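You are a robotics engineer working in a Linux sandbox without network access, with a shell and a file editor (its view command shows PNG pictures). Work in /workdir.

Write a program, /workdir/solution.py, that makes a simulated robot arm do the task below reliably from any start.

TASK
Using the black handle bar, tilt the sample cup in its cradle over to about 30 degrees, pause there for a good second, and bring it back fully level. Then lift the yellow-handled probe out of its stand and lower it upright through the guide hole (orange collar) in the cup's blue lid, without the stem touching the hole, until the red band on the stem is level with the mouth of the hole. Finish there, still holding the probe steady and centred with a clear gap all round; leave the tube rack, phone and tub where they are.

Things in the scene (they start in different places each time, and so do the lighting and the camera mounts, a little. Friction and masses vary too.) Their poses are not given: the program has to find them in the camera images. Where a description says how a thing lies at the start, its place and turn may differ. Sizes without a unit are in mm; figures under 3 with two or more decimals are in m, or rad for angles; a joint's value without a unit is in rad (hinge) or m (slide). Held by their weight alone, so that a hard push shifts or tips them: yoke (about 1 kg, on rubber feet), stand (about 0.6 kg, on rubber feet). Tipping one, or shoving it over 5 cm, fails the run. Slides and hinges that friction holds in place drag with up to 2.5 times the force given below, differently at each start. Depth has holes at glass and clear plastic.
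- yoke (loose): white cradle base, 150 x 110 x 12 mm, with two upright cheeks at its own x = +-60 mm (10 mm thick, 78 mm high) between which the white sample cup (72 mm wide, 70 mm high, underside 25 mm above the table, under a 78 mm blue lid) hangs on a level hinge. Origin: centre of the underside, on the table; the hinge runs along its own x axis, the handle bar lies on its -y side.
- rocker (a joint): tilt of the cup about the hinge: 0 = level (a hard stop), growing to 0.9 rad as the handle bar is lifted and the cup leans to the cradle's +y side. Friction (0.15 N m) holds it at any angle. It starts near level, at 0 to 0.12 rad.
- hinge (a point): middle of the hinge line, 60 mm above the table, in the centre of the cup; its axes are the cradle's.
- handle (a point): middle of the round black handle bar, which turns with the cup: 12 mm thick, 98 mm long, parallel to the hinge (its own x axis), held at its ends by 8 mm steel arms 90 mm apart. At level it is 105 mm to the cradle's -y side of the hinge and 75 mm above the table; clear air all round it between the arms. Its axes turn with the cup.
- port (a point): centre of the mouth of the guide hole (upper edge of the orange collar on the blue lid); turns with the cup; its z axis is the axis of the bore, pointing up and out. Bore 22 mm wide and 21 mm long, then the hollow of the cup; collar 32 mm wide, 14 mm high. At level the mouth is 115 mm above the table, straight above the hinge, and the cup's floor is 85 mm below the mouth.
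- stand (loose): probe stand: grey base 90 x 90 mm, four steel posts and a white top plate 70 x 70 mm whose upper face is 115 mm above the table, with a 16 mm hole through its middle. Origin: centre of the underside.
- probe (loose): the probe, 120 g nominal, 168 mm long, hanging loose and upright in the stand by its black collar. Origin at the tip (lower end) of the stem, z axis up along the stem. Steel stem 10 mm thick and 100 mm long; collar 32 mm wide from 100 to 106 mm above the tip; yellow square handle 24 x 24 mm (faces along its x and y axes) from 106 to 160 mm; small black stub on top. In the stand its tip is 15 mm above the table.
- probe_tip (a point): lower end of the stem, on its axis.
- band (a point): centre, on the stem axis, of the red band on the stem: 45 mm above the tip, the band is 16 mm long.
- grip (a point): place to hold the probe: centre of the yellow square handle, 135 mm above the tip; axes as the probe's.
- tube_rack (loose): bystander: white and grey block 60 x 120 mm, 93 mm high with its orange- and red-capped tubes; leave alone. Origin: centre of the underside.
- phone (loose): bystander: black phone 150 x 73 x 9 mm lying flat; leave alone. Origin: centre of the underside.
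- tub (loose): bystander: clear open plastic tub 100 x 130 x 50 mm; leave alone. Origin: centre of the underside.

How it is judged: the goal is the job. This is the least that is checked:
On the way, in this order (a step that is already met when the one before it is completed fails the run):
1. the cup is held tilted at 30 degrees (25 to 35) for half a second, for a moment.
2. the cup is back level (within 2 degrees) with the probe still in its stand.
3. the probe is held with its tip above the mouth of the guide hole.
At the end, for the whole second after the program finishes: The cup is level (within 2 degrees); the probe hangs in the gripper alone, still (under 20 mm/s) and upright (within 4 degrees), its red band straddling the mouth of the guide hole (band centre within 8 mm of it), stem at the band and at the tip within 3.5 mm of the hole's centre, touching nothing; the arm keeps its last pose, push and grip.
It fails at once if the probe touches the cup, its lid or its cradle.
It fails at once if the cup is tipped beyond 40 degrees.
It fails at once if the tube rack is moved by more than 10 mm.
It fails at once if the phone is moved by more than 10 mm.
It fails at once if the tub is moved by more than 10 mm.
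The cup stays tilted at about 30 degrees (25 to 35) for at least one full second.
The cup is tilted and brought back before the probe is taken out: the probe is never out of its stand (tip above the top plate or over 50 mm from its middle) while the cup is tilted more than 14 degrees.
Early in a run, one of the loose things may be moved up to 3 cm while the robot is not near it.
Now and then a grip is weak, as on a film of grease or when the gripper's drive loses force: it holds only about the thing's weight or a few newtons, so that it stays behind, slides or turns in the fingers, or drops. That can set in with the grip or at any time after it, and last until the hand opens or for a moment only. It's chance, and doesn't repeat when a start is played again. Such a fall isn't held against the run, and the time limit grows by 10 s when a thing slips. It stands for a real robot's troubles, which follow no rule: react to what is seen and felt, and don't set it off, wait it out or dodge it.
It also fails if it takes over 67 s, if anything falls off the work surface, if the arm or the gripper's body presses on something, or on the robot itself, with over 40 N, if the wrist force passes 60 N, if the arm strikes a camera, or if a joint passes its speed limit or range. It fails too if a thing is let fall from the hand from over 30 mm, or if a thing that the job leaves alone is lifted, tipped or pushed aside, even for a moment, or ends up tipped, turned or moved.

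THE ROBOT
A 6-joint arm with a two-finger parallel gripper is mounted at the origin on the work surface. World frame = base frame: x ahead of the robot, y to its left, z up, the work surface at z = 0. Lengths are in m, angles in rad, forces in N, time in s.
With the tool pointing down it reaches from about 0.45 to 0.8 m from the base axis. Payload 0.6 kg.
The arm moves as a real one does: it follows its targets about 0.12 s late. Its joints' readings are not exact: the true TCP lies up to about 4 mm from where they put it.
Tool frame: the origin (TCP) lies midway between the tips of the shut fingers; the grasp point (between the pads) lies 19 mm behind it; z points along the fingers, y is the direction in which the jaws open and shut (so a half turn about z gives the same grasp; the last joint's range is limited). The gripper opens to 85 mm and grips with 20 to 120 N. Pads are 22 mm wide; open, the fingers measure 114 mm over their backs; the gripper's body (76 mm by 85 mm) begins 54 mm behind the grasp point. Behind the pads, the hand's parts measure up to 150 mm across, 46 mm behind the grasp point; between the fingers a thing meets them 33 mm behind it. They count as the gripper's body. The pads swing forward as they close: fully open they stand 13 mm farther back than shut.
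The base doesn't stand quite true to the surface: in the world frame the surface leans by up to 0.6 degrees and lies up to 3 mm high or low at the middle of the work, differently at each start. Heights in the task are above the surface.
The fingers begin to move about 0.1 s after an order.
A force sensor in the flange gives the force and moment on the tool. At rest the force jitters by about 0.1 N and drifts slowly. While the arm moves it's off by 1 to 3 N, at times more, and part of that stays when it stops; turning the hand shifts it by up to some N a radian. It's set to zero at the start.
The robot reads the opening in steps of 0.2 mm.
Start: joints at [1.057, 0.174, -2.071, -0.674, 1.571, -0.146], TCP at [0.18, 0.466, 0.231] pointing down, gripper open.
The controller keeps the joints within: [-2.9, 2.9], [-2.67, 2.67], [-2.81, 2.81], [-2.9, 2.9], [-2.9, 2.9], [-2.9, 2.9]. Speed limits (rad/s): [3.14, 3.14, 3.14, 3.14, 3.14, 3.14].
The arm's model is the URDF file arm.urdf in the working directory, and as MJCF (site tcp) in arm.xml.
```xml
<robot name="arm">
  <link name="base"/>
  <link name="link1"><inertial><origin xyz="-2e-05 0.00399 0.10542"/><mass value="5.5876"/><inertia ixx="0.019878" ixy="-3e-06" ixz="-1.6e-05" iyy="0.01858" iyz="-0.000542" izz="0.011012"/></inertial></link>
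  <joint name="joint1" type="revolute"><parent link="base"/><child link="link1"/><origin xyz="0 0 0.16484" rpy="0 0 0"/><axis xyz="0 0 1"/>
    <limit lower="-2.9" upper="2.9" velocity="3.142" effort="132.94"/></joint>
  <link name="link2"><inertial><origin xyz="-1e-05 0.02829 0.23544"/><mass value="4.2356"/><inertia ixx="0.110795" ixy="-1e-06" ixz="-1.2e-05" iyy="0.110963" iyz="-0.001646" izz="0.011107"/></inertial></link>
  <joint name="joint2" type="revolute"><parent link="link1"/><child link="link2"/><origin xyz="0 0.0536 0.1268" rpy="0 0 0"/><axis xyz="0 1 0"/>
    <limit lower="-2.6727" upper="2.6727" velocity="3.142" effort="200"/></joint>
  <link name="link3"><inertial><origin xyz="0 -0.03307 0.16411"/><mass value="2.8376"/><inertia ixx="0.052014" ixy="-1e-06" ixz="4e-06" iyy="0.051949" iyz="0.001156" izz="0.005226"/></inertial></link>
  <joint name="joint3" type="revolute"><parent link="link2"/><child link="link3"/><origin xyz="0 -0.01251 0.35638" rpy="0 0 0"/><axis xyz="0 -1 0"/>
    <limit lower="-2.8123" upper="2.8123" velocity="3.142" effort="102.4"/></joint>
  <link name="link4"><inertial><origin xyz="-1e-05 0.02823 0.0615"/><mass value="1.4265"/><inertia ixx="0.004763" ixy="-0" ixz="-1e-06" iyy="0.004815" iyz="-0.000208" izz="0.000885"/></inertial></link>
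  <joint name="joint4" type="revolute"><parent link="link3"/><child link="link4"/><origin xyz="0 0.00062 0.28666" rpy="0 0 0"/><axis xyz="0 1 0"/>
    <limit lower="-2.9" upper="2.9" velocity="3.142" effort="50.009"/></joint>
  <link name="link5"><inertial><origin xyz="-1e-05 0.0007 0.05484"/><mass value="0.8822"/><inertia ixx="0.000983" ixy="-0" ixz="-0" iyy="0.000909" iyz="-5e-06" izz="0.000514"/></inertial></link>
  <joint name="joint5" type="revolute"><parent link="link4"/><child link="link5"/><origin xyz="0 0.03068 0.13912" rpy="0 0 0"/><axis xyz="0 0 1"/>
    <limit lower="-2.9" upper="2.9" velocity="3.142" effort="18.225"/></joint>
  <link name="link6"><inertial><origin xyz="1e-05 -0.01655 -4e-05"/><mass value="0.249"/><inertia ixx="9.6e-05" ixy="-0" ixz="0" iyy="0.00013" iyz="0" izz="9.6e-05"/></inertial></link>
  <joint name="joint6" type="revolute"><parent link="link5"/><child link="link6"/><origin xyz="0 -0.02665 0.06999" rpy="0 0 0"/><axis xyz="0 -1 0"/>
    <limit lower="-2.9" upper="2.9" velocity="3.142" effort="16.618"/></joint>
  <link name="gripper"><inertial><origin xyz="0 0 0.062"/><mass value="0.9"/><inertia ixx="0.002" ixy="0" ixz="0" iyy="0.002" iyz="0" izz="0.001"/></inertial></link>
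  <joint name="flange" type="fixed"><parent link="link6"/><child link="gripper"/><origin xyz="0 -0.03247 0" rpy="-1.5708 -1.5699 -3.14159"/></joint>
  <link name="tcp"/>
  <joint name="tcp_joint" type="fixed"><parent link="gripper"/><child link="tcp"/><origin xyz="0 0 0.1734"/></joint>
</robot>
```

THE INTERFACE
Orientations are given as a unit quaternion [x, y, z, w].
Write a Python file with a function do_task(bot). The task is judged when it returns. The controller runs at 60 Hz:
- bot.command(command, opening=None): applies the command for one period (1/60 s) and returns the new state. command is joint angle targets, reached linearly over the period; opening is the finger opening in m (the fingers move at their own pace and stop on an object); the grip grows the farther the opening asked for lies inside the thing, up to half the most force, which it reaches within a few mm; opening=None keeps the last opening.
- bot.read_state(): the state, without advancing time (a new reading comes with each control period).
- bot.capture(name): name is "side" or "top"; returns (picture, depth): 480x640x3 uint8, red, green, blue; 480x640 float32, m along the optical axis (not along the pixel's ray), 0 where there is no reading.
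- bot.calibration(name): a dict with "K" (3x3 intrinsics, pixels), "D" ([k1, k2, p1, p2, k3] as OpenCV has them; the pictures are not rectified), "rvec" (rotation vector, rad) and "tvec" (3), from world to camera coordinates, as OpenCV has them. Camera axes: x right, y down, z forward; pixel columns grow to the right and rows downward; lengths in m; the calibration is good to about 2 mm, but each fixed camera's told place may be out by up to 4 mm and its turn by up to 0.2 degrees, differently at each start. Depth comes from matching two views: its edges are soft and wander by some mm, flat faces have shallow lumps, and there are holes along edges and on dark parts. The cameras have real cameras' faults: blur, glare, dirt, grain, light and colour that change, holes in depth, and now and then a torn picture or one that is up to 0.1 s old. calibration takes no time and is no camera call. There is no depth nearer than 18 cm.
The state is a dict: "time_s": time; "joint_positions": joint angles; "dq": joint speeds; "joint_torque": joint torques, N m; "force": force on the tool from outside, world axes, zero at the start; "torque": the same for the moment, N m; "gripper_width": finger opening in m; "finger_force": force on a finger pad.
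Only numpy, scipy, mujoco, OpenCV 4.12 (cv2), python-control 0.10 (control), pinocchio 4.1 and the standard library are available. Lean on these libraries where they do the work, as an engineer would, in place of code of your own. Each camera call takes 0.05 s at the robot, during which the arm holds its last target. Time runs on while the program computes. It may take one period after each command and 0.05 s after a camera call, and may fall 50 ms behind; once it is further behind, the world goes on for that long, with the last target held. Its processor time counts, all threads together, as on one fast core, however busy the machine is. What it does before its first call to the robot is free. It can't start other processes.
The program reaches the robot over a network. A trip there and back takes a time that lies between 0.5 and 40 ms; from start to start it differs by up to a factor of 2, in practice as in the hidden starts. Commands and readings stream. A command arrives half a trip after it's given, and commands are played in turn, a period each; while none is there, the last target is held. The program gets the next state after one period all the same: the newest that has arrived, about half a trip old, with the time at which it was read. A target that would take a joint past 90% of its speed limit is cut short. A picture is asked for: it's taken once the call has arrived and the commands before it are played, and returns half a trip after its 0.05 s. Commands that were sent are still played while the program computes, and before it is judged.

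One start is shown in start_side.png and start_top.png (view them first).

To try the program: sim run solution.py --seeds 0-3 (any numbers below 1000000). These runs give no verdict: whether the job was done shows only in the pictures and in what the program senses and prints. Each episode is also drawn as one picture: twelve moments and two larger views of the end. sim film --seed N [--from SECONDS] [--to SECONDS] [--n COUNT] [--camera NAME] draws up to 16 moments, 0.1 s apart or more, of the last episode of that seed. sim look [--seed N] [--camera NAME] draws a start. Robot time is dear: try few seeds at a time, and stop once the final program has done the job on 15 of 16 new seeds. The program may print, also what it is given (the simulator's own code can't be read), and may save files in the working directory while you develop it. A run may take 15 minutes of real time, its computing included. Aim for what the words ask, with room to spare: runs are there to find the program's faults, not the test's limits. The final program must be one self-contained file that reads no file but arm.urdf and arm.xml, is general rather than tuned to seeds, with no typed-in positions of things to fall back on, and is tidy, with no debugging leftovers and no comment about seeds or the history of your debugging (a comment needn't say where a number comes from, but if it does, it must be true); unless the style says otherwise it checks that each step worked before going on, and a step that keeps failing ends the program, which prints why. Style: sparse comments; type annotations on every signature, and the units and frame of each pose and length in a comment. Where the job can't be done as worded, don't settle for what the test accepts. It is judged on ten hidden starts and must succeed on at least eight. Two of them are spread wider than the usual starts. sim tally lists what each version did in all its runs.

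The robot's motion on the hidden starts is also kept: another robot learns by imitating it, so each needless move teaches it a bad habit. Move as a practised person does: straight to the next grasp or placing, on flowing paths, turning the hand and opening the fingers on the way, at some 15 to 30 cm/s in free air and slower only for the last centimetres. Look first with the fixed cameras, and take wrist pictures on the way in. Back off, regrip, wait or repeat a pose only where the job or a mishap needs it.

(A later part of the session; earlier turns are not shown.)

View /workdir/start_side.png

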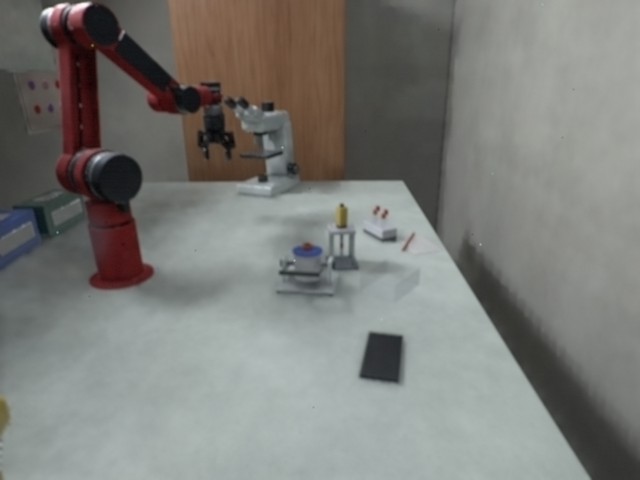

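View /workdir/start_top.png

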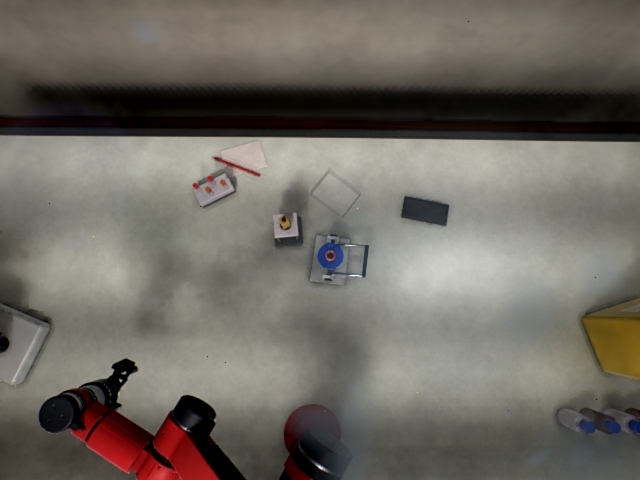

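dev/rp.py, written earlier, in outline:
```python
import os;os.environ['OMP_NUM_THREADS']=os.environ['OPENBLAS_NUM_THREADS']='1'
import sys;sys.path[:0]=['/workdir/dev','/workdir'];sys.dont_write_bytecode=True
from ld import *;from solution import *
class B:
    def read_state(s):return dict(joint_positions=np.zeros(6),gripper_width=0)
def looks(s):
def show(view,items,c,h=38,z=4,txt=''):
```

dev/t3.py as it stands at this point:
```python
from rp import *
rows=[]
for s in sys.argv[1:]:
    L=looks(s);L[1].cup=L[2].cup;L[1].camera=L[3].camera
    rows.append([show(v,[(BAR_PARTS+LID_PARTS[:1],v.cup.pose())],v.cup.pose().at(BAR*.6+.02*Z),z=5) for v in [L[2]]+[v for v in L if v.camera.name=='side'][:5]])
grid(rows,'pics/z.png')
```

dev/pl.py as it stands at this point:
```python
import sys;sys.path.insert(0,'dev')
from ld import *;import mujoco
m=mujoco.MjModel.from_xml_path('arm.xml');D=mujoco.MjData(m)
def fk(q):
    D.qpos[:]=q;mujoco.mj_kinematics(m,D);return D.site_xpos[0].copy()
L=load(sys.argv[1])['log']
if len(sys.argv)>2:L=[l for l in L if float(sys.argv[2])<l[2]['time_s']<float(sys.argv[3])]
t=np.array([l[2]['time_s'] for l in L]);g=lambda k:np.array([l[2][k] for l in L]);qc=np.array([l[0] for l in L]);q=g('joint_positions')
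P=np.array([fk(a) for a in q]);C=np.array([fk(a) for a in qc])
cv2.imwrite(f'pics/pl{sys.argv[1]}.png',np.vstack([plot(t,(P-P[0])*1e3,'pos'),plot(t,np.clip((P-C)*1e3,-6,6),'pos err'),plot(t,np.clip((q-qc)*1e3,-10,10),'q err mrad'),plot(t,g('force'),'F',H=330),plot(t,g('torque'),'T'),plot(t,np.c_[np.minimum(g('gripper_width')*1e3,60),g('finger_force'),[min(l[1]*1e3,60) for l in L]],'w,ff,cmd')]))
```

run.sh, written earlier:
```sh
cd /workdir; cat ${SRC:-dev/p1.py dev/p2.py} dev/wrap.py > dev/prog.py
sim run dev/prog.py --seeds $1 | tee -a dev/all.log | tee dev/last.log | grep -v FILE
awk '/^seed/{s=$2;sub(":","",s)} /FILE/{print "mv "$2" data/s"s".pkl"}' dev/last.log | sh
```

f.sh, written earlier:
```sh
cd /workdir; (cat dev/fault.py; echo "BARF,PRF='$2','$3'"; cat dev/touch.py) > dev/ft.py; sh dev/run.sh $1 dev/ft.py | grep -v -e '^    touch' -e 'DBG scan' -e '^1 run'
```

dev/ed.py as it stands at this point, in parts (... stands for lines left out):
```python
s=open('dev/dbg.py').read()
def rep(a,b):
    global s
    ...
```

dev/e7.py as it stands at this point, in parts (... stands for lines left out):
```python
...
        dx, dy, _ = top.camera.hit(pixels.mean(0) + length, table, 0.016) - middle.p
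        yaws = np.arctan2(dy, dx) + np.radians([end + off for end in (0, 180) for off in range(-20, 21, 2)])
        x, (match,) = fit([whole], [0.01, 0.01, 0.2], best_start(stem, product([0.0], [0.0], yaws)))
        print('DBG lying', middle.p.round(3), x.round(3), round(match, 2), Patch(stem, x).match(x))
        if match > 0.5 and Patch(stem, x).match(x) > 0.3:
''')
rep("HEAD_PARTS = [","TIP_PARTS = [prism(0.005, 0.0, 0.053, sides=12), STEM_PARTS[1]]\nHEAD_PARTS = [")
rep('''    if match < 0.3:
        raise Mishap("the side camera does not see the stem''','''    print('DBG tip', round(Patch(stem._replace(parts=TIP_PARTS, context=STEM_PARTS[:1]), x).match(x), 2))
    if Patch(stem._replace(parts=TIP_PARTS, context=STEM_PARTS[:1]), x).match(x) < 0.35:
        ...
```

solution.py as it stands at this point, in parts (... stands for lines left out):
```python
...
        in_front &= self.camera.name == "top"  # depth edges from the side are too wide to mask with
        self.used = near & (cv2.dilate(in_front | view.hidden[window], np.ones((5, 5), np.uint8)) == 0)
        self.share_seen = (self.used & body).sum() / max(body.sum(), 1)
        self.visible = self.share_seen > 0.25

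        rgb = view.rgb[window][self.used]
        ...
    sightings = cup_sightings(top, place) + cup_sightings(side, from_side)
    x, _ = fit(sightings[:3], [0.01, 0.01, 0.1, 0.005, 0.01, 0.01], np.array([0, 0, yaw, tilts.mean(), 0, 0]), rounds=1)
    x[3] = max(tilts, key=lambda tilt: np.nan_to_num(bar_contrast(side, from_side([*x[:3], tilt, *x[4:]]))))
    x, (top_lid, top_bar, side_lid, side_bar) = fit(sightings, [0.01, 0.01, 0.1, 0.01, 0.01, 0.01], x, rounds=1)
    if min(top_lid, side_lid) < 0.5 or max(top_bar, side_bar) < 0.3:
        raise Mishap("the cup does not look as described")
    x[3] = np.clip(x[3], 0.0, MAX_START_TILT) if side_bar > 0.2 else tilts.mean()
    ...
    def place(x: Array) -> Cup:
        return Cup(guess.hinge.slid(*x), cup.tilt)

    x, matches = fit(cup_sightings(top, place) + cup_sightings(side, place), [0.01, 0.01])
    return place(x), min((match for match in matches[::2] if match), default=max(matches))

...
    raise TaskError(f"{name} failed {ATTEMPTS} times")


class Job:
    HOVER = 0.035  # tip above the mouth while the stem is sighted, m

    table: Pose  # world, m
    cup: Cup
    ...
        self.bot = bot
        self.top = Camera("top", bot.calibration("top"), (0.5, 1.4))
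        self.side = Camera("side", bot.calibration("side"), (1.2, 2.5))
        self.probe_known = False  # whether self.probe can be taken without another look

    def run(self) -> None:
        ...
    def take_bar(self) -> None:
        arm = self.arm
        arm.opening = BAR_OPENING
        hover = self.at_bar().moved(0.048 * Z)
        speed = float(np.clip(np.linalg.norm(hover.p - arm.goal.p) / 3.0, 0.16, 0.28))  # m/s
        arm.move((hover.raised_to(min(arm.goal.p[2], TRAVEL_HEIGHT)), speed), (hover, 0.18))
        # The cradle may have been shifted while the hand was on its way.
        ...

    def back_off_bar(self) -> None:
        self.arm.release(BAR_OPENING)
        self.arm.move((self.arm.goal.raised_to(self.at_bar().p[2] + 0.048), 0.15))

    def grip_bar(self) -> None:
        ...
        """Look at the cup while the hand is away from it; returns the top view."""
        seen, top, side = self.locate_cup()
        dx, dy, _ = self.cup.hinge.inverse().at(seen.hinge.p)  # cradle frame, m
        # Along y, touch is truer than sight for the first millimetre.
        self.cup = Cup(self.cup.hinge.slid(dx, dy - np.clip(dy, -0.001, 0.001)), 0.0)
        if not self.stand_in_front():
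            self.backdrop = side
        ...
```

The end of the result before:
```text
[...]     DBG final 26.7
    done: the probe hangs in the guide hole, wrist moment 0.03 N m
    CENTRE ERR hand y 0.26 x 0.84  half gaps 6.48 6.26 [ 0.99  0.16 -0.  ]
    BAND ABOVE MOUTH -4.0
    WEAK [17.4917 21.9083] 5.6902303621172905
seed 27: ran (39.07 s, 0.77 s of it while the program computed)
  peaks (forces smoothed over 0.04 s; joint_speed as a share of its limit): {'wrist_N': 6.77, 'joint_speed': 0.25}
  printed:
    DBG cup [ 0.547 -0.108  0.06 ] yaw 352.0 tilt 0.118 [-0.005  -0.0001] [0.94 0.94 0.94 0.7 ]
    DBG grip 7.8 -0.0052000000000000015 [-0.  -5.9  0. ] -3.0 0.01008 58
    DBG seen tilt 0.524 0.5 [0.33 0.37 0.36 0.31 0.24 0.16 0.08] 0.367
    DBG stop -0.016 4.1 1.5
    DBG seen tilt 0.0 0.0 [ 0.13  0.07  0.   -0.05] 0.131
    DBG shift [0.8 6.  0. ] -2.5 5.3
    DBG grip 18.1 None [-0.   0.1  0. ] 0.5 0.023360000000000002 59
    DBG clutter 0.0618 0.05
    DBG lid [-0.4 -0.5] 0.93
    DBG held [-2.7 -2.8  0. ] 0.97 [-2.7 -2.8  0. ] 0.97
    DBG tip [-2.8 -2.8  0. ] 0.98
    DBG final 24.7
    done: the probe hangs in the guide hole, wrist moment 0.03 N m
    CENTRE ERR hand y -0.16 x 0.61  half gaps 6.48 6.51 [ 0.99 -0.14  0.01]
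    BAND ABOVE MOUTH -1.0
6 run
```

```bash
cd /workdir; grep -A14 '^seed 23' dev/last.log | grep -e track -e grip; cat > dev/t3.py <<'E'
from rp import *
L=looks(23);c,_=track_cup(L[2],L[3],L[2].cup);L[1].camera=L[3].camera
grid([[show(v,[(BAR_PARTS+LID_PARTS[:1],k.pose())],c.pose().at(BAR*.6+.02*Z),z=6) for v,k in((L[1],L[2].cup),(L[2],c),(L[3],c),(L[6],c))]],'pics/z.png')
E
python dev/t3.py; python dev/pl.py 23 4 14
```

View /workdir/pics/z.png

```text
    DBG track [  8.2 -31.1   0.2] [-0.0006 -0.012 ] [0.   0.   0.98 0.  ]
    DBG grip 7.9 -0.014560000000000002 [  0.  -13.6  -0. ] 5.3 0.01008 58
    DBG track [-1.9 -5.9  0. ] [ 0.0001 -0.0002] [0.97 0.   0.   0.  ]
```

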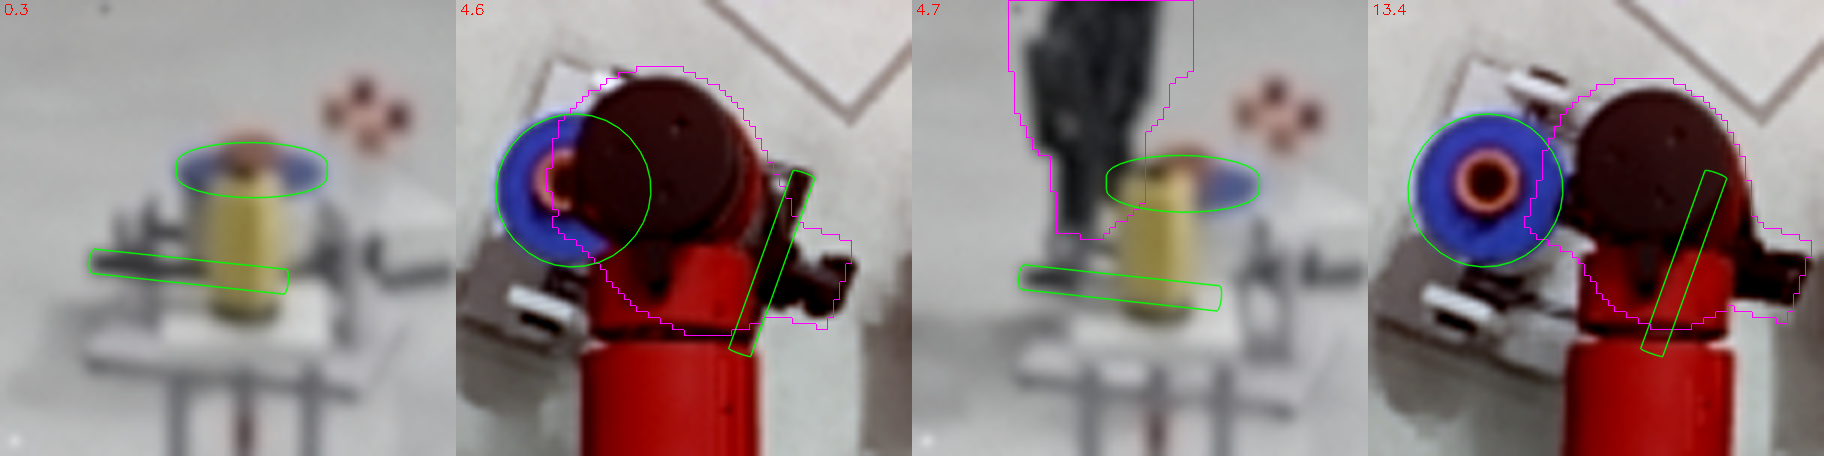

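```bash
cd /workdir; cat > dev/e11.py <<'E'
exec(open('dev/ed.py').read())
rep("self.visible = self.share_seen > 0.25","self.visible = self.share_seen > 0.25 or (self.used & body).sum() > 40")
rep("cup_sightings(side, place), [0.01, 0.01])","cup_sightings(side, place), [0.003, 0.003])")
rep("x, (top_lid, top_bar, side_lid, side_bar)","x, (top_lid, top_bar, _, side_bar)");s=s.replace("top_bar, side_lid, side_bar","top_bar, _, side_bar")
rep("min(top_lid, side_lid) < 0.5","top_lid < 0.5")
rep('''        hover = self.at_bar().moved(0.048 * Z)
''','''        # Arrive leaning along the top camera's line of sight where the wrist would hide the lid.
        _, eye_y, eye_z = self.cup.pose().inverse().at(self.top.pose.p) - BAR  # cup frame, m
        lean = turn(self.cup.hinge.R[:, 0], np.clip(-eye_y / eye_z, 0.0, 0.3))
        hover = Pose(self.at_bar().p + self.BAR_HOVER * Z, lean @ self.at_bar().R)
''')
rep("self.at_bar().p[2] + 0.048","self.at_bar().p[2] + self.BAR_HOVER")
rep("class Job:\n","class Job:\n    BAR_HOVER = 0.048  # hand above the bar for the last look, m\n")
rep('''        # Along y, touch is truer than sight for the first millimetre.
        self.cup = Cup(self.cup.hinge.slid(dx, dy - np.clip(dy, -0.001, 0.001)), 0.0)''','''        if Patch(cup_sightings(top, lambda _: seen)[0], np.zeros(0)).share_seen > 0.6:
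            # Along y, touch is truer than sight for the first millimetre.
            self.cup = Cup(self.cup.hinge.slid(dx, dy - np.clip(dy, -0.001, 0.001)), 0.0)''')
rep('''        self.probe_known = False  # whether''','''        self.probe_known = False  # whether''')
open('dev/dbg.py','w').write(s)
E
python dev/e11.py;  grep -v "print('DBG" dev/dbg.py > solution.py; cat > dev/t3.py <<'E'
from rp import *
for s in list(range(12,28))+[4,5,8]:
    L=looks(s);t,v=L[2:4]
    if np.linalg.norm(v.probe.p-v.camera.pose.p)<np.linalg.norm(v.cup.hinge.p-v.camera.pose.p):v.hide(STAND_PARTS,v.probe)
    c,m=track_cup(t,v,t.cup);k=[i for i in range(4,len(L)) if L[i].n==1][0];c2,m2=track_cup(L[k],L[k+1],L[k].cup)
    print(s,((c.hinge.p-c2.hinge.p)*1e3).round(1),round(m,2),round(m2,2))
E
python dev/t3.py; for s in 23 4; do sh dev/run.sh $s dev/touch.py | grep -v -e '^    touch' -e drawn -e scan -e crown -e 'DBG probe' -e sink; done
```

```bash
cd /workdir; sed -n '1,/^class Job/p' solution.py; awk 'length>120' solution.py; python -m pyflakes solution.py; wc -l solution.py
```

```text
12 [ 0.1  0.  -0.5] 0.89 0.93
13 [-0.2 -0.6 -0.1] 0.97 0.96
14 [-0.1 -0.9  0.1] 0.96 0.93
15 [-0.9 -0.  -0. ] 0.95 0.98
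16 [-0.2 -3.   0.6] 0.89 0.9
17 [-0.4  2.1  0.3] 0.95 0.97
18 [-0.6 -0.6  0.1] 0.96 0.94
19 [-0.2  0.4  0.4] 0.88 0.86
20 [ 0.1 -0.3 -0.2] 0.91 0.81
21 [0.1 0.6 0. ] 0.95 0.95
22 [-0.2 -0.7  0.1] 0.95 0.95
23 [-0.1  1.8  0.9] 0.95 0.98
24 [-0.3 -4.   0.5] 0.86 0.94
25 [-0.5 -1.5  0.7] 0.95 0.95
26 [-0.5 -0.3  0.5] 0.96 0.96
27 [-0.7 -1.3  0.3] 0.93 0.93
4 [-0.1  4.2 -0.6] 0.93 0.91
5 [-0.1 -0.2 -0.3] 0.85 0.87
8 [ 0.  -0.6  0.4] 0.9 0.92
seed 23: ran (37.63 s, 0.63 s of it while the program computed)
  peaks (forces smoothed over 0.04 s; joint_speed as a share of its limit): {'wrist_N': 8.49, 'joint_speed': 0.25}
  printed:
    DBG cup [0.603 0.186 0.06 ] yaw 342.0 tilt 0.041 [-0.0061  0.0032] [0.96 0.92 0.93 0.67]
    DBG track [ 10.4 -22.    0.1] [-0.0013  0.0003] [0.97 0.   0.94 0.  ]
    DBG grip 7.6 -0.005600000000000001 [ 0.  -5.9  0. ] -0.6 0.01008 58
    DBG seen tilt 0.524 0.5 [0.31 0.32 0.3  0.24 0.18 0.11 0.03] 0.318
    DBG stop -0.031 4.4 1.5
    DBG track [-1.8 -6.9  0. ] [-0.0025  0.0019] [0.98 0.   0.96 0.  ]
    DBG seen tilt 0.0 0.0 [0.12  nan  nan  nan] 0.119
    DBG shift [1.9 6.  0.1] -1.3 2.6
    DBG grip 17.0 None [-0.   0.1  0. ] 0.4 0.023840000000000004 58
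    DBG track [ 0.1  0.4 -0. ] [0.     0.0004] [0.96 0.93 0.   0.  ]
    DBG clutter 0.0 0.0
    DBG lid [-0.1 -3.9] 0.94
    DBG held [ 1.8 -1.5  0. ] 0.89 [ 1.8 -1.6  0.4] 0.89
    DBG tip [ 1.3 -1.5  0. ] 0.98
    DBG final 22.2
    done: the probe hangs in the guide hole, wrist moment 0.02 N m
    CENTRE ERR hand y 0.18 x 0.00  half gaps 6.54 10.51 [ 0.95 -0.31  0.  ]
    BAND ABOVE MOUTH -6.8
    WEAK [17.2167 36.2583] 19.009930495747152
1 run
seed 4: ran (36.36 s, 0.5 s of it while the program computed)
  peaks (forces smoothed over 0.04 s; joint_speed as a share of its limit): {'wrist_N': 8.03, 'joint_speed': 0.32}
  printed:
    DBG cup [0.478 0.282 0.061] yaw 341.0 tilt 0.126 [-0.0002 -0.0006] [0.96 0.92 0.94 0.59]
    DBG track [17.9 -9.9 -0.1] [-0.0008 -0.0004] [0.98 0.   0.92 0.58]
    DBG grip 7.0 -0.0041600000000000005 [ 0.  -4.3  0. ] 0.9 0.00992 58
    DBG seen tilt 0.524 0.5 [ 0.11  0.12  0.11  0.09  0.05  0.01 -0.04] 0.116
    DBG stop -0.005 4.2 1.5
    DBG track [-0.9 -3.5  0. ] [ 0.0003 -0.0037] [0.96 0.   0.91 0.62]
    DBG seen tilt 0.0 0.01 [0.28 0.32 0.32 0.29] 0.325
    DBG shift [ 1.1  3.3 -0.1] -3.6 3.3
    DBG grip 16.2 None [-0.  0. -0.] 0.1 0.023360000000000002 59
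    DBG track [ 0.7  1.  -0. ] [ 0.0003 -0.0018] [0.97 0.91 0.   0.36]
    DBG clutter 0.0032 0.0
    DBG lid [-0.8  1.1] 0.96
    DBG held [-0.3 -3.9 -0. ] 0.79 [ -3.5  -3.7 -28.6] 0.79
    DBG tip [ 0.4 -3.9 -0. ] 0.92
    DBG final 22.1
    done: the probe hangs in the guide hole, wrist moment 0.01 N m
    CENTRE ERR hand y -0.41 x 2.13  half gaps 6.33 6.51 [ 0.94 -0.33 -0.01]
    BAND ABOVE MOUTH -1.6
1 run
```

```text
"""Tilt the sample cup and level it again, then hold the probe centred in its guide hole.

Neither the cameras nor the joint readings are true enough for the hole on their own. Gripping the
handle bar tells where the cup is along the jaws' closing direction; across that direction the side
camera compares the stem with the lid in one and the same picture.

Lengths are in m, angles in rad, forces in N and times in s; poses are in the world frame unless a
comment names another. The hand frame is the tool frame moved back to the grasp point.
"""
from collections import deque
from itertools import product
from typing import Any, Callable, Iterable, Iterator, NamedTuple, Sequence

import cv2
import mujoco
import numpy as np
from scipy.optimize import approx_fprime, least_squares
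from scipy.spatial.transform import Rotation

Array = np.ndarray
X, Y, Z = np.eye(3)
RATE = 60  # Hz
ATTEMPTS = 6
INNER_REACH = 0.46  # from the base axis, m
TILT = np.radians(30)
MAX_START_TILT = 0.12  # rad
PAUSE = 1.4  # s
LEAST_SWING = 0.035  # of the probe in the fingers that the side camera can be sure of, rad

# Cup frame (origin at the hinge, turning with the cup), m.
BAR = np.array([0.0, -0.105, 0.015])
PORT = 0.055 * Z
LID = 0.041 * Z
# Probe frame (origin at the tip, z up the stem), m.
BAND = 0.045 * Z
GRIP = 0.135 * Z
# Above the table, m.
HINGE_HEIGHT = 0.060
PARKED_TIP_HEIGHT = 0.015
CUP_FLOOR_HEIGHT = 0.030
LYING_HEIGHT = 0.014  # of the middle of a fallen probe's handle
TRAVEL_HEIGHT = 0.230  # of the empty hand
# Between the pads, m.
BAR_WIDTH, BAR_OPENING = 0.012, 0.046
HANDLE_WIDTH, HANDLE_OPENING = 0.024, 0.050


class TaskError(Exception):
    """A step failed for good."""


class Mishap(Exception):
    """A step failed and can be tried again."""


# ---------------------------------------------------------------- geometry

def turn(axis: Array, angle: float = 1.0) -> Array:
    """Rotation matrix of the rotation vector axis * angle (rad)."""
    return cv2.Rodrigues(np.asarray(axis, float) * angle)[0]


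def unit(vector: Array) -> Array:
    return vector / np.linalg.norm(vector)


class Pose(NamedTuple):
    p: Array  # origin in the parent frame, m
    R: Array  # axes in the parent frame

    def at(self, points: Array) -> Array:
        """Points in this frame (m) as points in the parent frame (m)."""
        return points @ self.R.T + self.p

    def inverse(self) -> "Pose":
        return Pose(-self.R.T @ self.p, self.R.T)

    def moved(self, step: Array) -> "Pose":
        """This pose shifted by step (parent frame, m)."""
        return Pose(self.p + step, self.R)

    def slid(self, dx: float, dy: float, spin: float = 0.0) -> "Pose":
        """This pose shifted along its own x and y (m) and spun about its own z (rad)."""
        return self @ Pose(np.array([dx, dy, 0.0]), turn(Z, spin))

    def raised_to(self, height: float) -> "Pose":
        """This pose at a z of at least height (parent frame, m)."""
        return self.moved(max(height - self.p[2], 0.0) * Z)

    def __matmul__(self, other: "Pose") -> "Pose":
        return Pose(self.at(other.p), self.R @ other.R)


class Cup(NamedTuple):
    hinge: Pose  # middle of the hinge with the cradle's axes, world, m
    tilt: float  # rad

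    def pose(self) -> Pose:
        """The cup frame (world, m)."""
        return Pose(self.hinge.p, self.hinge.R @ turn(-X, self.tilt))

    def moved(self, step: Array) -> "Cup":
        """The cup shifted by step (world, m)."""
        return Cup(self.hinge.moved(step), self.tilt)


def prism(radius: float, *levels: float, sides: int = 20) -> Array:
    """Corners of a regular prism about z with a ring at each level (own frame, m)."""
    angles = (np.arange(sides) + 0.5) * 2 * np.pi / sides
    return np.array([[radius * np.cos(a), radius * np.sin(a), z] for z in levels for a in angles])


def box(half_x: float, half_y: float, *levels: float) -> Array:
    """Corners of a box about z with a rectangle at each level (own frame, m)."""
    return prism(np.sqrt(2), *levels, sides=4) * (half_x, half_y, 1.0)


def in_reach(points: Array) -> Array:
    """Whether world points (m) lie in or near the arm's working ring, ahead of the base."""
    radius = np.hypot(points[..., 0], points[..., 1])
    return (radius > 0.33) & (radius < 0.88) & (points[..., 0] > 0.25)


# Convex parts of one colour each, in painting order. Cup frame, m.
LID_PARTS = [prism(0.039, 0.034, LID[2], sides=32), prism(0.039, LID[2], sides=32),
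             prism(0.016, LID[2], PORT[2]), prism(0.016, PORT[2]), prism(0.011, PORT[2])]
WALL_PARTS = [prism(0.036, -0.035, 0.034)]
BAR_PARTS = [prism(0.006, -0.049, 0.049, sides=12)[:, ::-1] + BAR]
# Probe frame, m.
STEM_PARTS = [prism(0.005, 0.0, 0.100, sides=12), prism(0.005, 0.037, 0.053, sides=12),
              prism(0.016, 0.100, 0.106)]
TIP_PARTS = [prism(0.005, 0.0, 0.053, sides=12), STEM_PARTS[1]]
HEAD_PARTS = [prism(0.016, 0.100, 0.106), box(0.012, 0.012, 0.106, 0.160), prism(0.006, 0.160, 0.168, sides=12)]
STAND_PARTS = [box(0.013, 0.013, 0.100, 0.164), prism(0.042, 0.094, 0.100)]  # handle and top plate
# The hand holding the bar (cup frame, m) and the probe (probe frame, m), from above.
BAR_GRASP = Pose(BAR, turn(X, np.pi))
PROBE_GRASP = Pose(GRIP, turn(X, np.pi))
# The probe lying on its collar and the end of its handle, in a level frame at the handle's middle, m.
LYING = Pose(np.zeros(3), turn(Y, np.radians(94))) @ Pose(-GRIP, np.eye(3))


def slanted_grasp(slant: float, flip: float) -> Pose:
    """The hand (probe frame, m) with its fingertips on the handle, at slant to the stem, spun by flip (rad)."""
    return PROBE_GRASP @ Pose(np.zeros(3), turn(Y, slant)) @ Pose(-0.013 / np.sin(slant) * Z, turn(Z, flip))


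# ---------------------------------------------------------------- cameras

class Camera:
    def __init__(self, name: str, calibration: dict[str, Array], blur: tuple[float, float]) -> None:
        self.name = name
        self.K, self.D = np.asarray(calibration["K"], float), np.asarray(calibration["D"], float)
        self.pose = Pose(np.asarray(calibration["tvec"], float), turn(calibration["rvec"])).inverse()  # world, m
        self.blur = blur  # of brightness and of colour, px

    def project(self, points: Array) -> Array:
        """Pixels of world points (m)."""
        local = self.pose.inverse().at(np.atleast_2d(points))
        return cv2.projectPoints(local, np.zeros(3), np.zeros(3), self.K, self.D)[0][:, 0]

    def rays(self, pixels: Array) -> Array:
        """World directions through the pixels, scaled to a depth of 1 m."""
        flat = cv2.undistortPoints(np.asarray(pixels, float).reshape(-1, 1, 2), self.K, self.D)[:, 0]
        return np.c_[flat, np.ones(len(flat))] @ self.pose.R.T

    def hit(self, pixel: Array, table: Pose, height: float) -> Array:
        """World point (m) seen at the pixel that lies height (m) above the table (world, m)."""
        ray, up = self.rays(pixel)[0], table.R[:, 2]
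        return self.pose.p + ray * (height + (table.p - self.pose.p) @ up) / (ray @ up)

    def across(self, point: Array) -> Array:
        """The level world direction square to the line of sight to a world point (m)."""
        return unit(np.cross(point - self.pose.p, Z))


def merge(images: Sequence[Array]) -> Array:
    """Mean without each pixel's extremes, which drops a torn frame."""
    stack = np.array(images)
    total = stack.sum(0, dtype=np.float32)
    if len(stack) < 3:
        return total / len(stack)
    return (total - stack.max(0) - stack.min(0)) / (len(stack) - 2)


def sample(image: Array, pixels: Array) -> Array:
    """The image's values at a 2-D array of pixels."""
    return cv2.remap(image, pixels.astype(np.float32), None, cv2.INTER_LINEAR)


class View:
    """A few frames of one camera, merged and white-balanced on the table."""

    def __init__(self, camera: Camera, frames: Sequence[tuple[Array, Array]], hand: Pose, opening: float) -> None:
        """hand (world, m) and opening (m) tell which pixels the gripper hides."""
        self.camera = camera
        rgb = merge([picture for picture, _ in frames])
        self.depth = merge([depth for _, depth in frames[:3]])  # along the optical axis, m
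        pixels, points = self.points(np.mgrid[0:rgb.shape[1]:5, 0:rgb.shape[0]:5].reshape(2, -1).T)
        on_table = in_reach(points) & (np.abs(points[:, 2]) < 0.02)
        if on_table.sum() < 50:
            raise Mishap(f"the {camera.name} camera does not see the table")
        self.table_points = points[on_table]  # world, m
        white = np.median(rgb[pixels[on_table, 1], pixels[on_table, 0]], axis=0)
        self.rgb = cv2.transform(rgb, np.diag(1 / np.maximum(white, 1)))
        self.grey = cv2.cvtColor(self.rgb, cv2.COLOR_RGB2GRAY)
        self.brightest = cv2.max(self.grey, self.rgb[..., 2])  # only black things are dark in this
        self.hidden = np.zeros(self.depth.shape, np.uint8)
        self.hide([box(0.011, opening / 2 + 0.010, 0.019, -0.020), prism(0.042, -0.054, -0.220),
                   np.vstack([box(0.018, opening / 2 + 0.015, -0.020), box(0.018, 0.065, -0.050, -0.080)])], hand)

    def hide(self, parts: Sequence[Array], pose: Pose) -> None:
        """Ignore the pixels behind these parts (own frame, m) of a thing at pose (world, m)."""
        for part in parts:
            outline = np.round(self.camera.project(pose.at(part))).astype(np.int32)
            cv2.fillConvexPoly(self.hidden, cv2.convexHull(outline), 1)

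    def points(self, pixels: Array) -> tuple[Array, Array]:
        """The pixels that have a depth, and their world points (m)."""
        depth = self.depth[pixels[:, 1], pixels[:, 0]]
        points = self.camera.pose.p + self.camera.rays(pixels) * depth[:, None]
        return pixels[depth > 0.1], points[depth > 0.1]

    def blueness(self) -> Array:
        r, g, b = cv2.split(self.rgb)
        return np.clip((b - np.maximum(r, g)) / (b + 0.3), 0, 0.3)

    def yellow_blobs(self) -> Iterator[tuple[Array, Array]]:
        """Yellow patches as from blobs(): the strong ones, then those that glare has paled."""
        r, g, b = cv2.split(self.rgb)
        yellowness = (np.minimum(r, g) - b) / (g + 0.25) * (g - b > 0.8 * (r - g))
        for least in (0.2, 0.1, 0.04):
            yield from self.blobs(yellowness > least)

    def blobs(self, mask: Array) -> list[tuple[Array, Array]]:
        """Pixels and median world point (m) of each patch of the mask in reach, largest first."""
        count, labels, stats, _ = cv2.connectedComponentsWithStats(mask.astype(np.uint8))
        found = []
        for label in sorted(range(1, count), key=lambda i: -stats[i, 4])[:25]:
            left, top, width, height, area = stats[label]
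            if 20 <= area <= 2000:
                pixels = np.argwhere(labels[top:top + height, left:left + width] == label)[:, ::-1] + (left, top)
                points = self.points(pixels)[1]
                if len(points) >= 3 and in_reach(np.median(points, axis=0)):
                    found.append((pixels, np.median(points, axis=0)))
        return found


# ---------------------------------------------------------------- fitting shapes to pictures

class Sighting(NamedTuple):
    view: View
    parts: Sequence[Array]  # object frame, m
    place: Callable[[Array], Pose]  # the object's pose (world, m) for given parameters
    grey_weight: float  # of brightness against colour
    context: Sequence[Array] = ()  # parts behind them, drawn only where they come near; object frame, m
    striped: bool = False  # whether the backdrop may change from row to row


class Patch:
    """The pixels round an object in one view, to be compared with a drawing of its parts."""

    def __init__(self, sighting: Sighting, parameters: Array) -> None:
        view, parts, self.place, grey_weight, context, striped = sighting
        self.camera = view.camera
        self.corners = np.vstack([*context, *parts])  # object frame, m
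        self.splits = np.cumsum([len(part) for part in (*context, *parts)])[:-1]
        corners = self.place(parameters).at(np.vstack(parts))  # world, m
        outline = self.camera.project(corners)
        size = np.array(view.depth.shape[::-1])
        low = np.clip(outline.min(0).astype(int) - 7, 0, size - 2)
        high = np.clip(outline.max(0).astype(int) + 9, low + 2, size)
        window = np.s_[low[1]:high[1], low[0]:high[0]]
        rows, columns = np.mgrid[window]
        self.shape = rows.shape
        self.grid = np.array([columns.ravel(), rows.ravel()], np.float32)

        body = self.draw(parameters)[..., :len(parts)].sum(2) > 0.3
        near = cv2.dilate(body.astype(np.uint8), cv2.getStructuringElement(cv2.MORPH_ELLIPSE, (7, 7))) > 0
        nearest = self.camera.pose.inverse().at(corners)[:, 2].min()
        in_front = (view.depth[window] > 0.1) & (view.depth[window] < nearest - 0.09)
        in_front &= self.camera.name == "top"  # depth edges from the side are too wide to mask with
        self.used = near & (cv2.dilate(in_front | view.hidden[window], np.ones((5, 5), np.uint8)) == 0)
        self.share_seen = (self.used & body).sum() / max(body.sum(), 1)
        self.visible = self.share_seen > 0.25 or (self.used & body).sum() > 40

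        rgb = view.rgb[window][self.used]
        self.seen = np.c_[grey_weight * view.grey[window][self.used], rgb @ [0.7, -0.7, 0.0], rgb @ [0.4, 0.4, -0.8]]
        pitch = 3 if striped else high[1] - low[1]
        stripes = 1 - np.abs(rows[self.used, None] - np.arange(low[1], high[1] + pitch, pitch)) / pitch
        self.backdrop = np.c_[np.maximum(stripes, 0), (columns[self.used] - outline[:, 0].mean()) / 30]

    def draw(self, parameters: Array) -> Array:
        """Each part's share of each pixel, frontmost part first."""
        pixels = self.camera.project(self.place(parameters).at(self.corners)).astype(np.float32)
        free, layers = np.ones(self.grid.shape[1], np.float32), []
        for corners in reversed(np.split(pixels, self.splits)):
            hull = cv2.convexHull(corners)[:, 0]
            edges = np.concatenate([hull[1:], hull[:1]]) - hull
            normals = edges[:, ::-1] * np.float32([1, -1]) / (np.hypot(*edges.T)[:, None] + 1e-9)
            outside = (normals @ self.grid - (normals * hull).sum(1)[:, None]).max(0)
            layer = free * np.clip(0.5 - outside, 0, 1)
            free = free - layer
            layers.append(layer.reshape(self.shape))
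        return np.dstack(layers)

    @staticmethod
    def unexplained(seen: Array, basis: Array) -> Array:
        colours = np.linalg.solve(basis.T @ basis + 1e-3 * np.eye(basis.shape[1]), basis.T @ seen)
        return (seen - basis @ colours).ravel()

    def misfit(self, parameters: Array) -> Array:
        """Picture minus drawing, each part in the colour that suits best."""
        sharp, misfits = self.draw(parameters), []
        for seen, blur in zip((self.seen[:, :1], self.seen[:, 1:]), self.camera.blur):
            layers = cv2.GaussianBlur(sharp, (0, 0), blur).reshape(sharp.shape)[self.used]
< truncated lines 316-443 >
...ifts[score.argmax()])

    def place(x: Array) -> Cup:
        return Cup(guess.hinge.slid(*x), cup.tilt)

    x, matches = fit(cup_sightings(top, place) + cup_sightings(side, place), [0.003, 0.003])
    return place(x), min((match for match in matches[::2] if match), default=max(matches))


def seen_tilt(side: View, cup: Cup) -> float:
    """The cup's believed tilt (rad), unless the bar is missing there and clearly shows at another."""
    tilts = np.arange(0.0, 0.68, 0.01)
    contrast = np.array([bar_contrast(side, Cup(cup.hinge, tilt)) for tilt in tilts])
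    believed = contrast[np.abs(tilts - max(cup.tilt, 0.0)) < 0.035]
    if np.isnan(believed).all() or np.nanmax(contrast) < 1.4 * max(np.nanmax(believed), 0.04):
        return cup.tilt
    return float(tilts[np.nanargmax(contrast)])


# ---------------------------------------------------------------- finding the probe

def find_standing_probe(top: View, table: Pose, tip_height: float) -> Pose | None:
    """Pose (world, m) of the probe standing with its tip tip_height (m) above the table (world, m)."""
    for pixels, point in top.yellow_blobs():
        if not 0.10 < point[2] - tip_height < 0.185:
            continue
        guess = Pose(top.camera.hit(pixels.mean(0), table, tip_height + GRIP[2]) - table.R @ GRIP, table.R)
        head = Sighting(top, HEAD_PARTS, lambda x: guess.slid(*x), 0.7)
        fits = [fit([head], [0.01, 0.01, 0.5], np.array([0.0, 0.0, spin])) for spin in np.radians([-30, 0, 30])]
        x, (match,) = max(fits, key=lambda result: result[1])
        crown = top.camera.project(guess.slid(*x).at(prism(0.008, 0.160))).round().astype(int)
        heights = top.points(crown)[1][:, 2] - guess.p[2]  # above the tip, m
        bare_plate = len(heights) > 3 and np.median(heights) < 0.125
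        if match > 0.4 and Patch(head, x).share_seen > 0.8 and not bare_plate:
            return guess.slid(*x)
    return None


def find_lying_probe(top: View, table: Pose) -> Pose | None:
    """Pose (world, m; x axis down) of the probe lying on the table (world, m)."""
    for pixels, point in top.yellow_blobs():
        if point[2] > 0.045:
            continue
        middle = Pose(top.camera.hit(pixels.mean(0), table, LYING_HEIGHT), table.R)  # of the handle, world, m
        whole = Sighting(top, STEM_PARTS[:2] + HEAD_PARTS, lambda x: middle.slid(*x) @ LYING, 0.5)
        stem = whole._replace(parts=TIP_PARTS)
        length = np.linalg.svd(pixels - pixels.mean(0), full_matrices=False)[2][0]  # direction in the picture
        dx, dy, _ = top.camera.hit(pixels.mean(0) + length, table, LYING_HEIGHT) - middle.p
        yaws = np.arctan2(dy, dx) + np.radians([end + off for end in (0, 180) for off in range(-20, 21, 2)])
        x, (match,) = fit([whole], [0.01, 0.01, 0.2], best_start(stem, product([0.0], [0.0], yaws)))
        if match > 0.5 and Patch(stem, x).match(x) > 0.3:
            return whole.place(x)
    return None


def plain_backdrop(side: View, probe: Pose) -> Array:
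    """The least sideways shift (world, m) of the probe (world, m) that leaves no upright edge behind its stem."""
    edges = np.abs(cv2.Sobel(cv2.GaussianBlur(side.grey, (0, 0), 1.0), cv2.CV_32F, 1, 0, scale=1 / 8))
    edges = cv2.dilate(np.maximum(edges - 0.012, 0), np.ones((1, 9), np.uint8))
    offsets = np.arange(-15, 16) * 0.005
    shifts = np.outer(offsets, side.camera.across(probe.p))
    stem = probe.at(np.outer(np.linspace(0, 0.055, 12), Z))
    clutter = sample(edges, shifted_pixels(side.camera, stem, shifts)).mean(1)
    return shifts[np.argmin(clutter + 0.25 * np.abs(offsets))]


def align_to_lid(side: View, cup: Cup) -> None:
    """Shift the side camera so that it sees the lid just where the cup is taken to be."""
    across = side.camera.across(cup.hinge.p)
    lid = Sighting(side, LID_PARTS, lambda x: cup.pose().moved(x[0] * across + x[1] * Z), 0.4, WALL_PARTS)
    x, (match,) = fit([lid], [0.01, 0.01])
    if match < 0.5:
        raise Mishap("the side camera does not see the lid")
    side.camera.pose = side.camera.pose.moved(-x[0] * across - x[1] * Z)


def find_held_probe(side: View, expected: Pose) -> Pose:
    """The probe's pose near the expected one (world, m). Between flat pads it can only slide and swing."""
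    def place(x: Array) -> Pose:
        swing = turn(Y, x[2])
        return expected @ Pose(GRIP - swing @ GRIP + x[0] * X - x[1] * Z, swing)

    stem = Sighting(side, STEM_PARTS, place, 1.0, HEAD_PARTS[1:2], striped=True)
    slides = np.arange(-1, 9) * 0.005  # m
    x, (match,) = fit([stem], [0.004, 0.01, 1e-4], best_start(stem, product([0.0], slides, [0.0])))
    start = x if match > 0.75 else best_start(stem, product([0.0], slides[1::2], np.arange(-7, 8) * LEAST_SWING))
    swung, (swung_match,) = fit([stem], [0.01, 0.02, 0.2], start)
    # Clutter behind the upper stem can feign a slight swing.
    if abs(swung[2]) > LEAST_SWING and swung_match > match + 0.06:
        x = swung
    tip = stem._replace(parts=TIP_PARTS, context=STEM_PARTS[:1])
    by_tip, (tip_match,) = fit([tip], [0.004, 1e-5, 1e-4], x, rounds=1)
    if tip_match < 0.15:
        raise Mishap("the side camera does not see the stem below the hand")
    if tip_match > match:
        x = by_tip
    x[1] = max(x[1], x[1] / 2)  # the camera tends to see the tip a little high
    return place(x)


def has_slid(expected: Pose, seen: Pose) -> bool:
    """Whether two poses of the probe (world, m) differ by more than sighting errors explain."""
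    offset = expected.inverse() @ seen
    return bool(abs(offset.p[0]) > 0.006 or abs(offset.p[2]) > 0.008 or abs(offset.R[0, 2]) > LEAST_SWING)


def seen_sink(side: View, expected: Pose) -> float:
    """How far (m) the probe hangs below its expected pose (world, m)."""
    stem = Sighting(side, STEM_PARTS, lambda x: expected.moved(-x[0] * Z), 1.0, HEAD_PARTS[1:2], striped=True)
    sinks = np.arange(0.0, 0.037, 0.002)
    matches = np.array([Patch(stem, sink[None]).match(sink[None]) for sink in sinks])
    return float(sinks[matches.argmax()]) if matches.max() > max(matches[:3].max() + 0.03, 0.6) else 0.0


# ---------------------------------------------------------------- the arm

def progress(time: float, cruise: float, ramp: float) -> float:
    """Share of a move done after time (s); it takes cruise + ramp (s), with smooth ramps at both ends."""
    def run(t: float) -> float:
        u = min(max(t / ramp, 0.0), 1.0)
        return ramp * (u ** 3 - u ** 4 / 2) + max(t - ramp, 0.0)

    return (run(time) - run(time - cruise)) / cruise


class Arm:
    GRASP_DEPTH = 0.019  # grasp point behind the TCP, m
    LEVER = 0.16  # force sensor to grasp point, m
    RAMP = 0.45  # s

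    def __init__(self, bot: Any) -> None:
        self.model = mujoco.MjModel.from_xml_path("arm.xml")
        self.data = mujoco.MjData(self.model)
        self.bot = bot
        self.state = bot.read_state()
        self.joints = np.array(self.state["joint_positions"])  # last target, rad
        self.goal = self.forward(self.joints)  # last hand target, world, m
        self.opening = float(self.state["gripper_width"])  # asked for, m
        self.wrenches = deque([np.zeros(6)], maxlen=4)  # world axes, N and N m
        self.zero = np.zeros(6)

    def forward(self, joints: Array) -> Pose:
        """The hand's pose (world, m) at the joint angles (rad)."""
        self.data.qpos[:] = joints
        mujoco.mj_kinematics(self.model, self.data)
        tcp = self.data.site("tcp")
        axes = tcp.xmat.reshape(3, 3).copy()
        return Pose(tcp.xpos - self.GRASP_DEPTH * axes[:, 2], axes)

    def solve(self, hand: Pose, joints: Array) -> Array:
        """Joint angles (rad) near the given ones for a hand pose (world, m)."""
        jacobian = np.zeros((6, 6))
        for _ in range(40):
            now = self.forward(joints)
            error = np.r_[hand.p - now.p, Rotation.from_matrix(hand.R @ now.R.T).as_rotvec()]
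            if np.abs(error).max() < 2e-5:
                break
            mujoco.mj_comPos(self.model, self.data)
            mujoco.mj_jacSite(self.model, self.data, jacobian[:3], jacobian[3:], self.model.site("tcp").id)
            step = np.linalg.solve(jacobian.T @ jacobian + 1e-5 * np.eye(6), jacobian.T @ error)
            joints = joints + step / max(1.0, np.abs(step).max() / 0.3)
        return joints

    def hand(self) -> Pose:
        """The hand's pose by the joint readings (world, m)."""
        return self.forward(self.state["joint_positions"])

    def travel(self, path: Sequence[Pose], obstacles: Array) -> float:
        """Joint travel (rad) through hand poses (world, m); infinite if out of reach or near obstacles (world, m)."""
        # Balls (centre, radius; m) round the fingers, knuckles and body in the hand frame, then the wrist joints.
        balls = np.array([[0, 0.033, 0], [0, -0.033, 0], [0, 0.045, -0.05], [0, -0.045, -0.05], [0, 0, -0.09]])
        radii = np.array([0.012, 0.012, 0.028, 0.028, 0.05, 0.065, 0.055, 0.055])
        last, joints, total = self.goal, self.joints, 0.0
        for end in path:
            spin = Rotation.from_matrix(end.R @ last.R.T).as_rotvec()
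            for share in np.linspace(0.1, 1.0, 10):
                hand = Pose(last.p + share * (end.p - last.p), turn(spin, share) @ last.R)
                previous, joints = joints, self.solve(hand, joints)
                missed = np.linalg.norm(self.forward(joints).p - hand.p) > 0.001
                singular = min(abs(np.sin(joints[2])), abs(np.sin(joints[4]))) < 0.3
                centres = np.vstack([hand.at(balls)] + [self.data.body(f"link{i}").xpos for i in (4, 5, 6)])
                gaps = centres[:, None] - obstacles
                gaps[..., 2] = np.maximum(gaps[..., 2], 0.0)
                blocked = np.any(np.linalg.norm(gaps, axis=2) < radii[:, None]) or np.any(centres[:, 2] < radii)
                folded = abs(joints[3]) > 2.72  # the wrist would meet the forearm
                if missed or singular or folded or blocked or not self.in_range(joints):
                    return np.inf
                total += np.abs(joints - previous).sum()
            last = end
        return total

    def in_range(self, joints: Array) -> bool:
        return bool(np.all(np.abs(joints) < self.model.jnt_range[:, 1] - 0.02))

    def tare(self) -> None:
        self.zero = np.mean(self.wrenches, axis=0)

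    def wrench(self) -> Array:
        """Force (N) and moment (N m) on the tool since the last tare, world axes."""
        return np.mean(self.wrenches, axis=0) - self.zero

    def side_push(self) -> float:
        """Force (N) on the fingers along the hand's y, from the moment, which is the steadier reading."""
        return float(-self.wrench()[3:] @ self.goal.R[:, 0] / self.LEVER)

    def back_push(self) -> float:
        """Force (N) on the hand against the way the fingers point."""
        return float(-self.wrench()[:3] @ self.goal.R[:, 2])

    def spans(self, width: float) -> bool:
        """Whether the fingers stand at about this width (m)."""
        return abs(self.state["gripper_width"] - width) < 0.004

    def holds(self, width: float) -> bool:
        """Whether the fingers firmly hold something of this width (m)."""
        return self.spans(width) and self.state["finger_force"] > 15

    def step(self, hand: Pose) -> None:
        """Aim at a hand pose (world, m) for one period."""
        joints = self.solve(hand, self.joints)
        if not self.in_range(joints) or np.abs(joints - self.joints).max() > 2.8 / RATE:
            raise TaskError("the path is beyond the joints' range or speed")
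        self.goal, self.joints = hand, joints
        self.state = self.bot.command(joints, self.opening)
        self.wrenches.append(np.r_[self.state["force"], self.state["torque"]])

    def hold(self, seconds: float) -> None:
        for _ in range(round(seconds * RATE)):
            self.step(self.goal)

    def move(self, *legs: tuple[Pose, float], until: Callable[[], bool] = lambda: False) -> bool:
        """Pass through hand poses (world, m) at their speeds (m/s), rounding the corners.

        Brakes and returns False if the condition comes true on the way.
        """
        start = last = self.goal
        plan, end = [], 0.0
        for hand, speed in legs:
            spin = Rotation.from_matrix(hand.R @ last.R.T).as_rotvec()
            cruise = max(np.linalg.norm(hand.p - last.p) / speed, np.linalg.norm(spin) / 1.0, 0.02)
            plan.append((end, cruise, hand.p - last.p, spin))
            end, last = end + cruise, hand
        time, pace = 0.0, 1.0
        while time < end + self.RAMP and pace > 0:
            time += pace / RATE
            p, axes = start
            for begin, cruise, shift, spin in plan:
                share = progress(time - begin, cruise, self.RAMP)
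                p, axes = p + share * shift, turn(spin, share) @ axes
            self.step(Pose(p, axes))
            if pace < 1 or until():
                pace -= 0.125
        return pace == 1

    def give(self, slack: float = 0.0) -> Array:
        """One period's step (world, m) that yields to a side push beyond slack (N)."""
        push = self.side_push()
        return self.goal.R[:, 1] * 0.0008 * (push - np.clip(push, -slack, slack)) / RATE

    def relax(self, seconds: float) -> None:
        for _ in range(round(seconds * RATE)):
            self.step(self.goal.moved(self.give()))

    def grip(self, width: float, speed: float) -> None:
        """Close on a thing of this width (m) at speed (m/s), centring on it once a finger meets it."""
        start, offset, centre = self.goal, 0.0, None  # offset and centre: along the hand's y, m
        while self.opening > width - 0.002:
            if centre is None:
                self.opening -= max(speed, 4 * (self.opening - width - 0.008)) / RATE
                if abs(self.side_push()) > 1.0:
                    centre = np.sign(self.side_push()) * max(self.state["gripper_width"] - width, 0.0) / 2
            else:
                self.opening -= speed / RATE
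                offset += np.clip(centre - offset, -speed / RATE, speed / RATE)
            self.step(start.slid(0.0, offset))
        self.opening = width - 0.010
        self.relax(0.25)

    def release(self, opening: float) -> None:
        """Open the fingers to opening (m)."""
        self.opening = opening
        self.hold(0.15)


# ---------------------------------------------------------------- the job

def persist(name: str, action: Callable[[], None], recover: Callable[[], None] = lambda: None) -> None:
    """Do a step, recovering and trying again after a mishap."""
    for attempt in range(ATTEMPTS):
        try:
            if attempt:
                recover()
            action()
            return
        except Mishap as mishap:
            print(f"{name}: {mishap}")
    raise TaskError(f"{name} failed {ATTEMPTS} times")


class Job:
1162 solution.py
```

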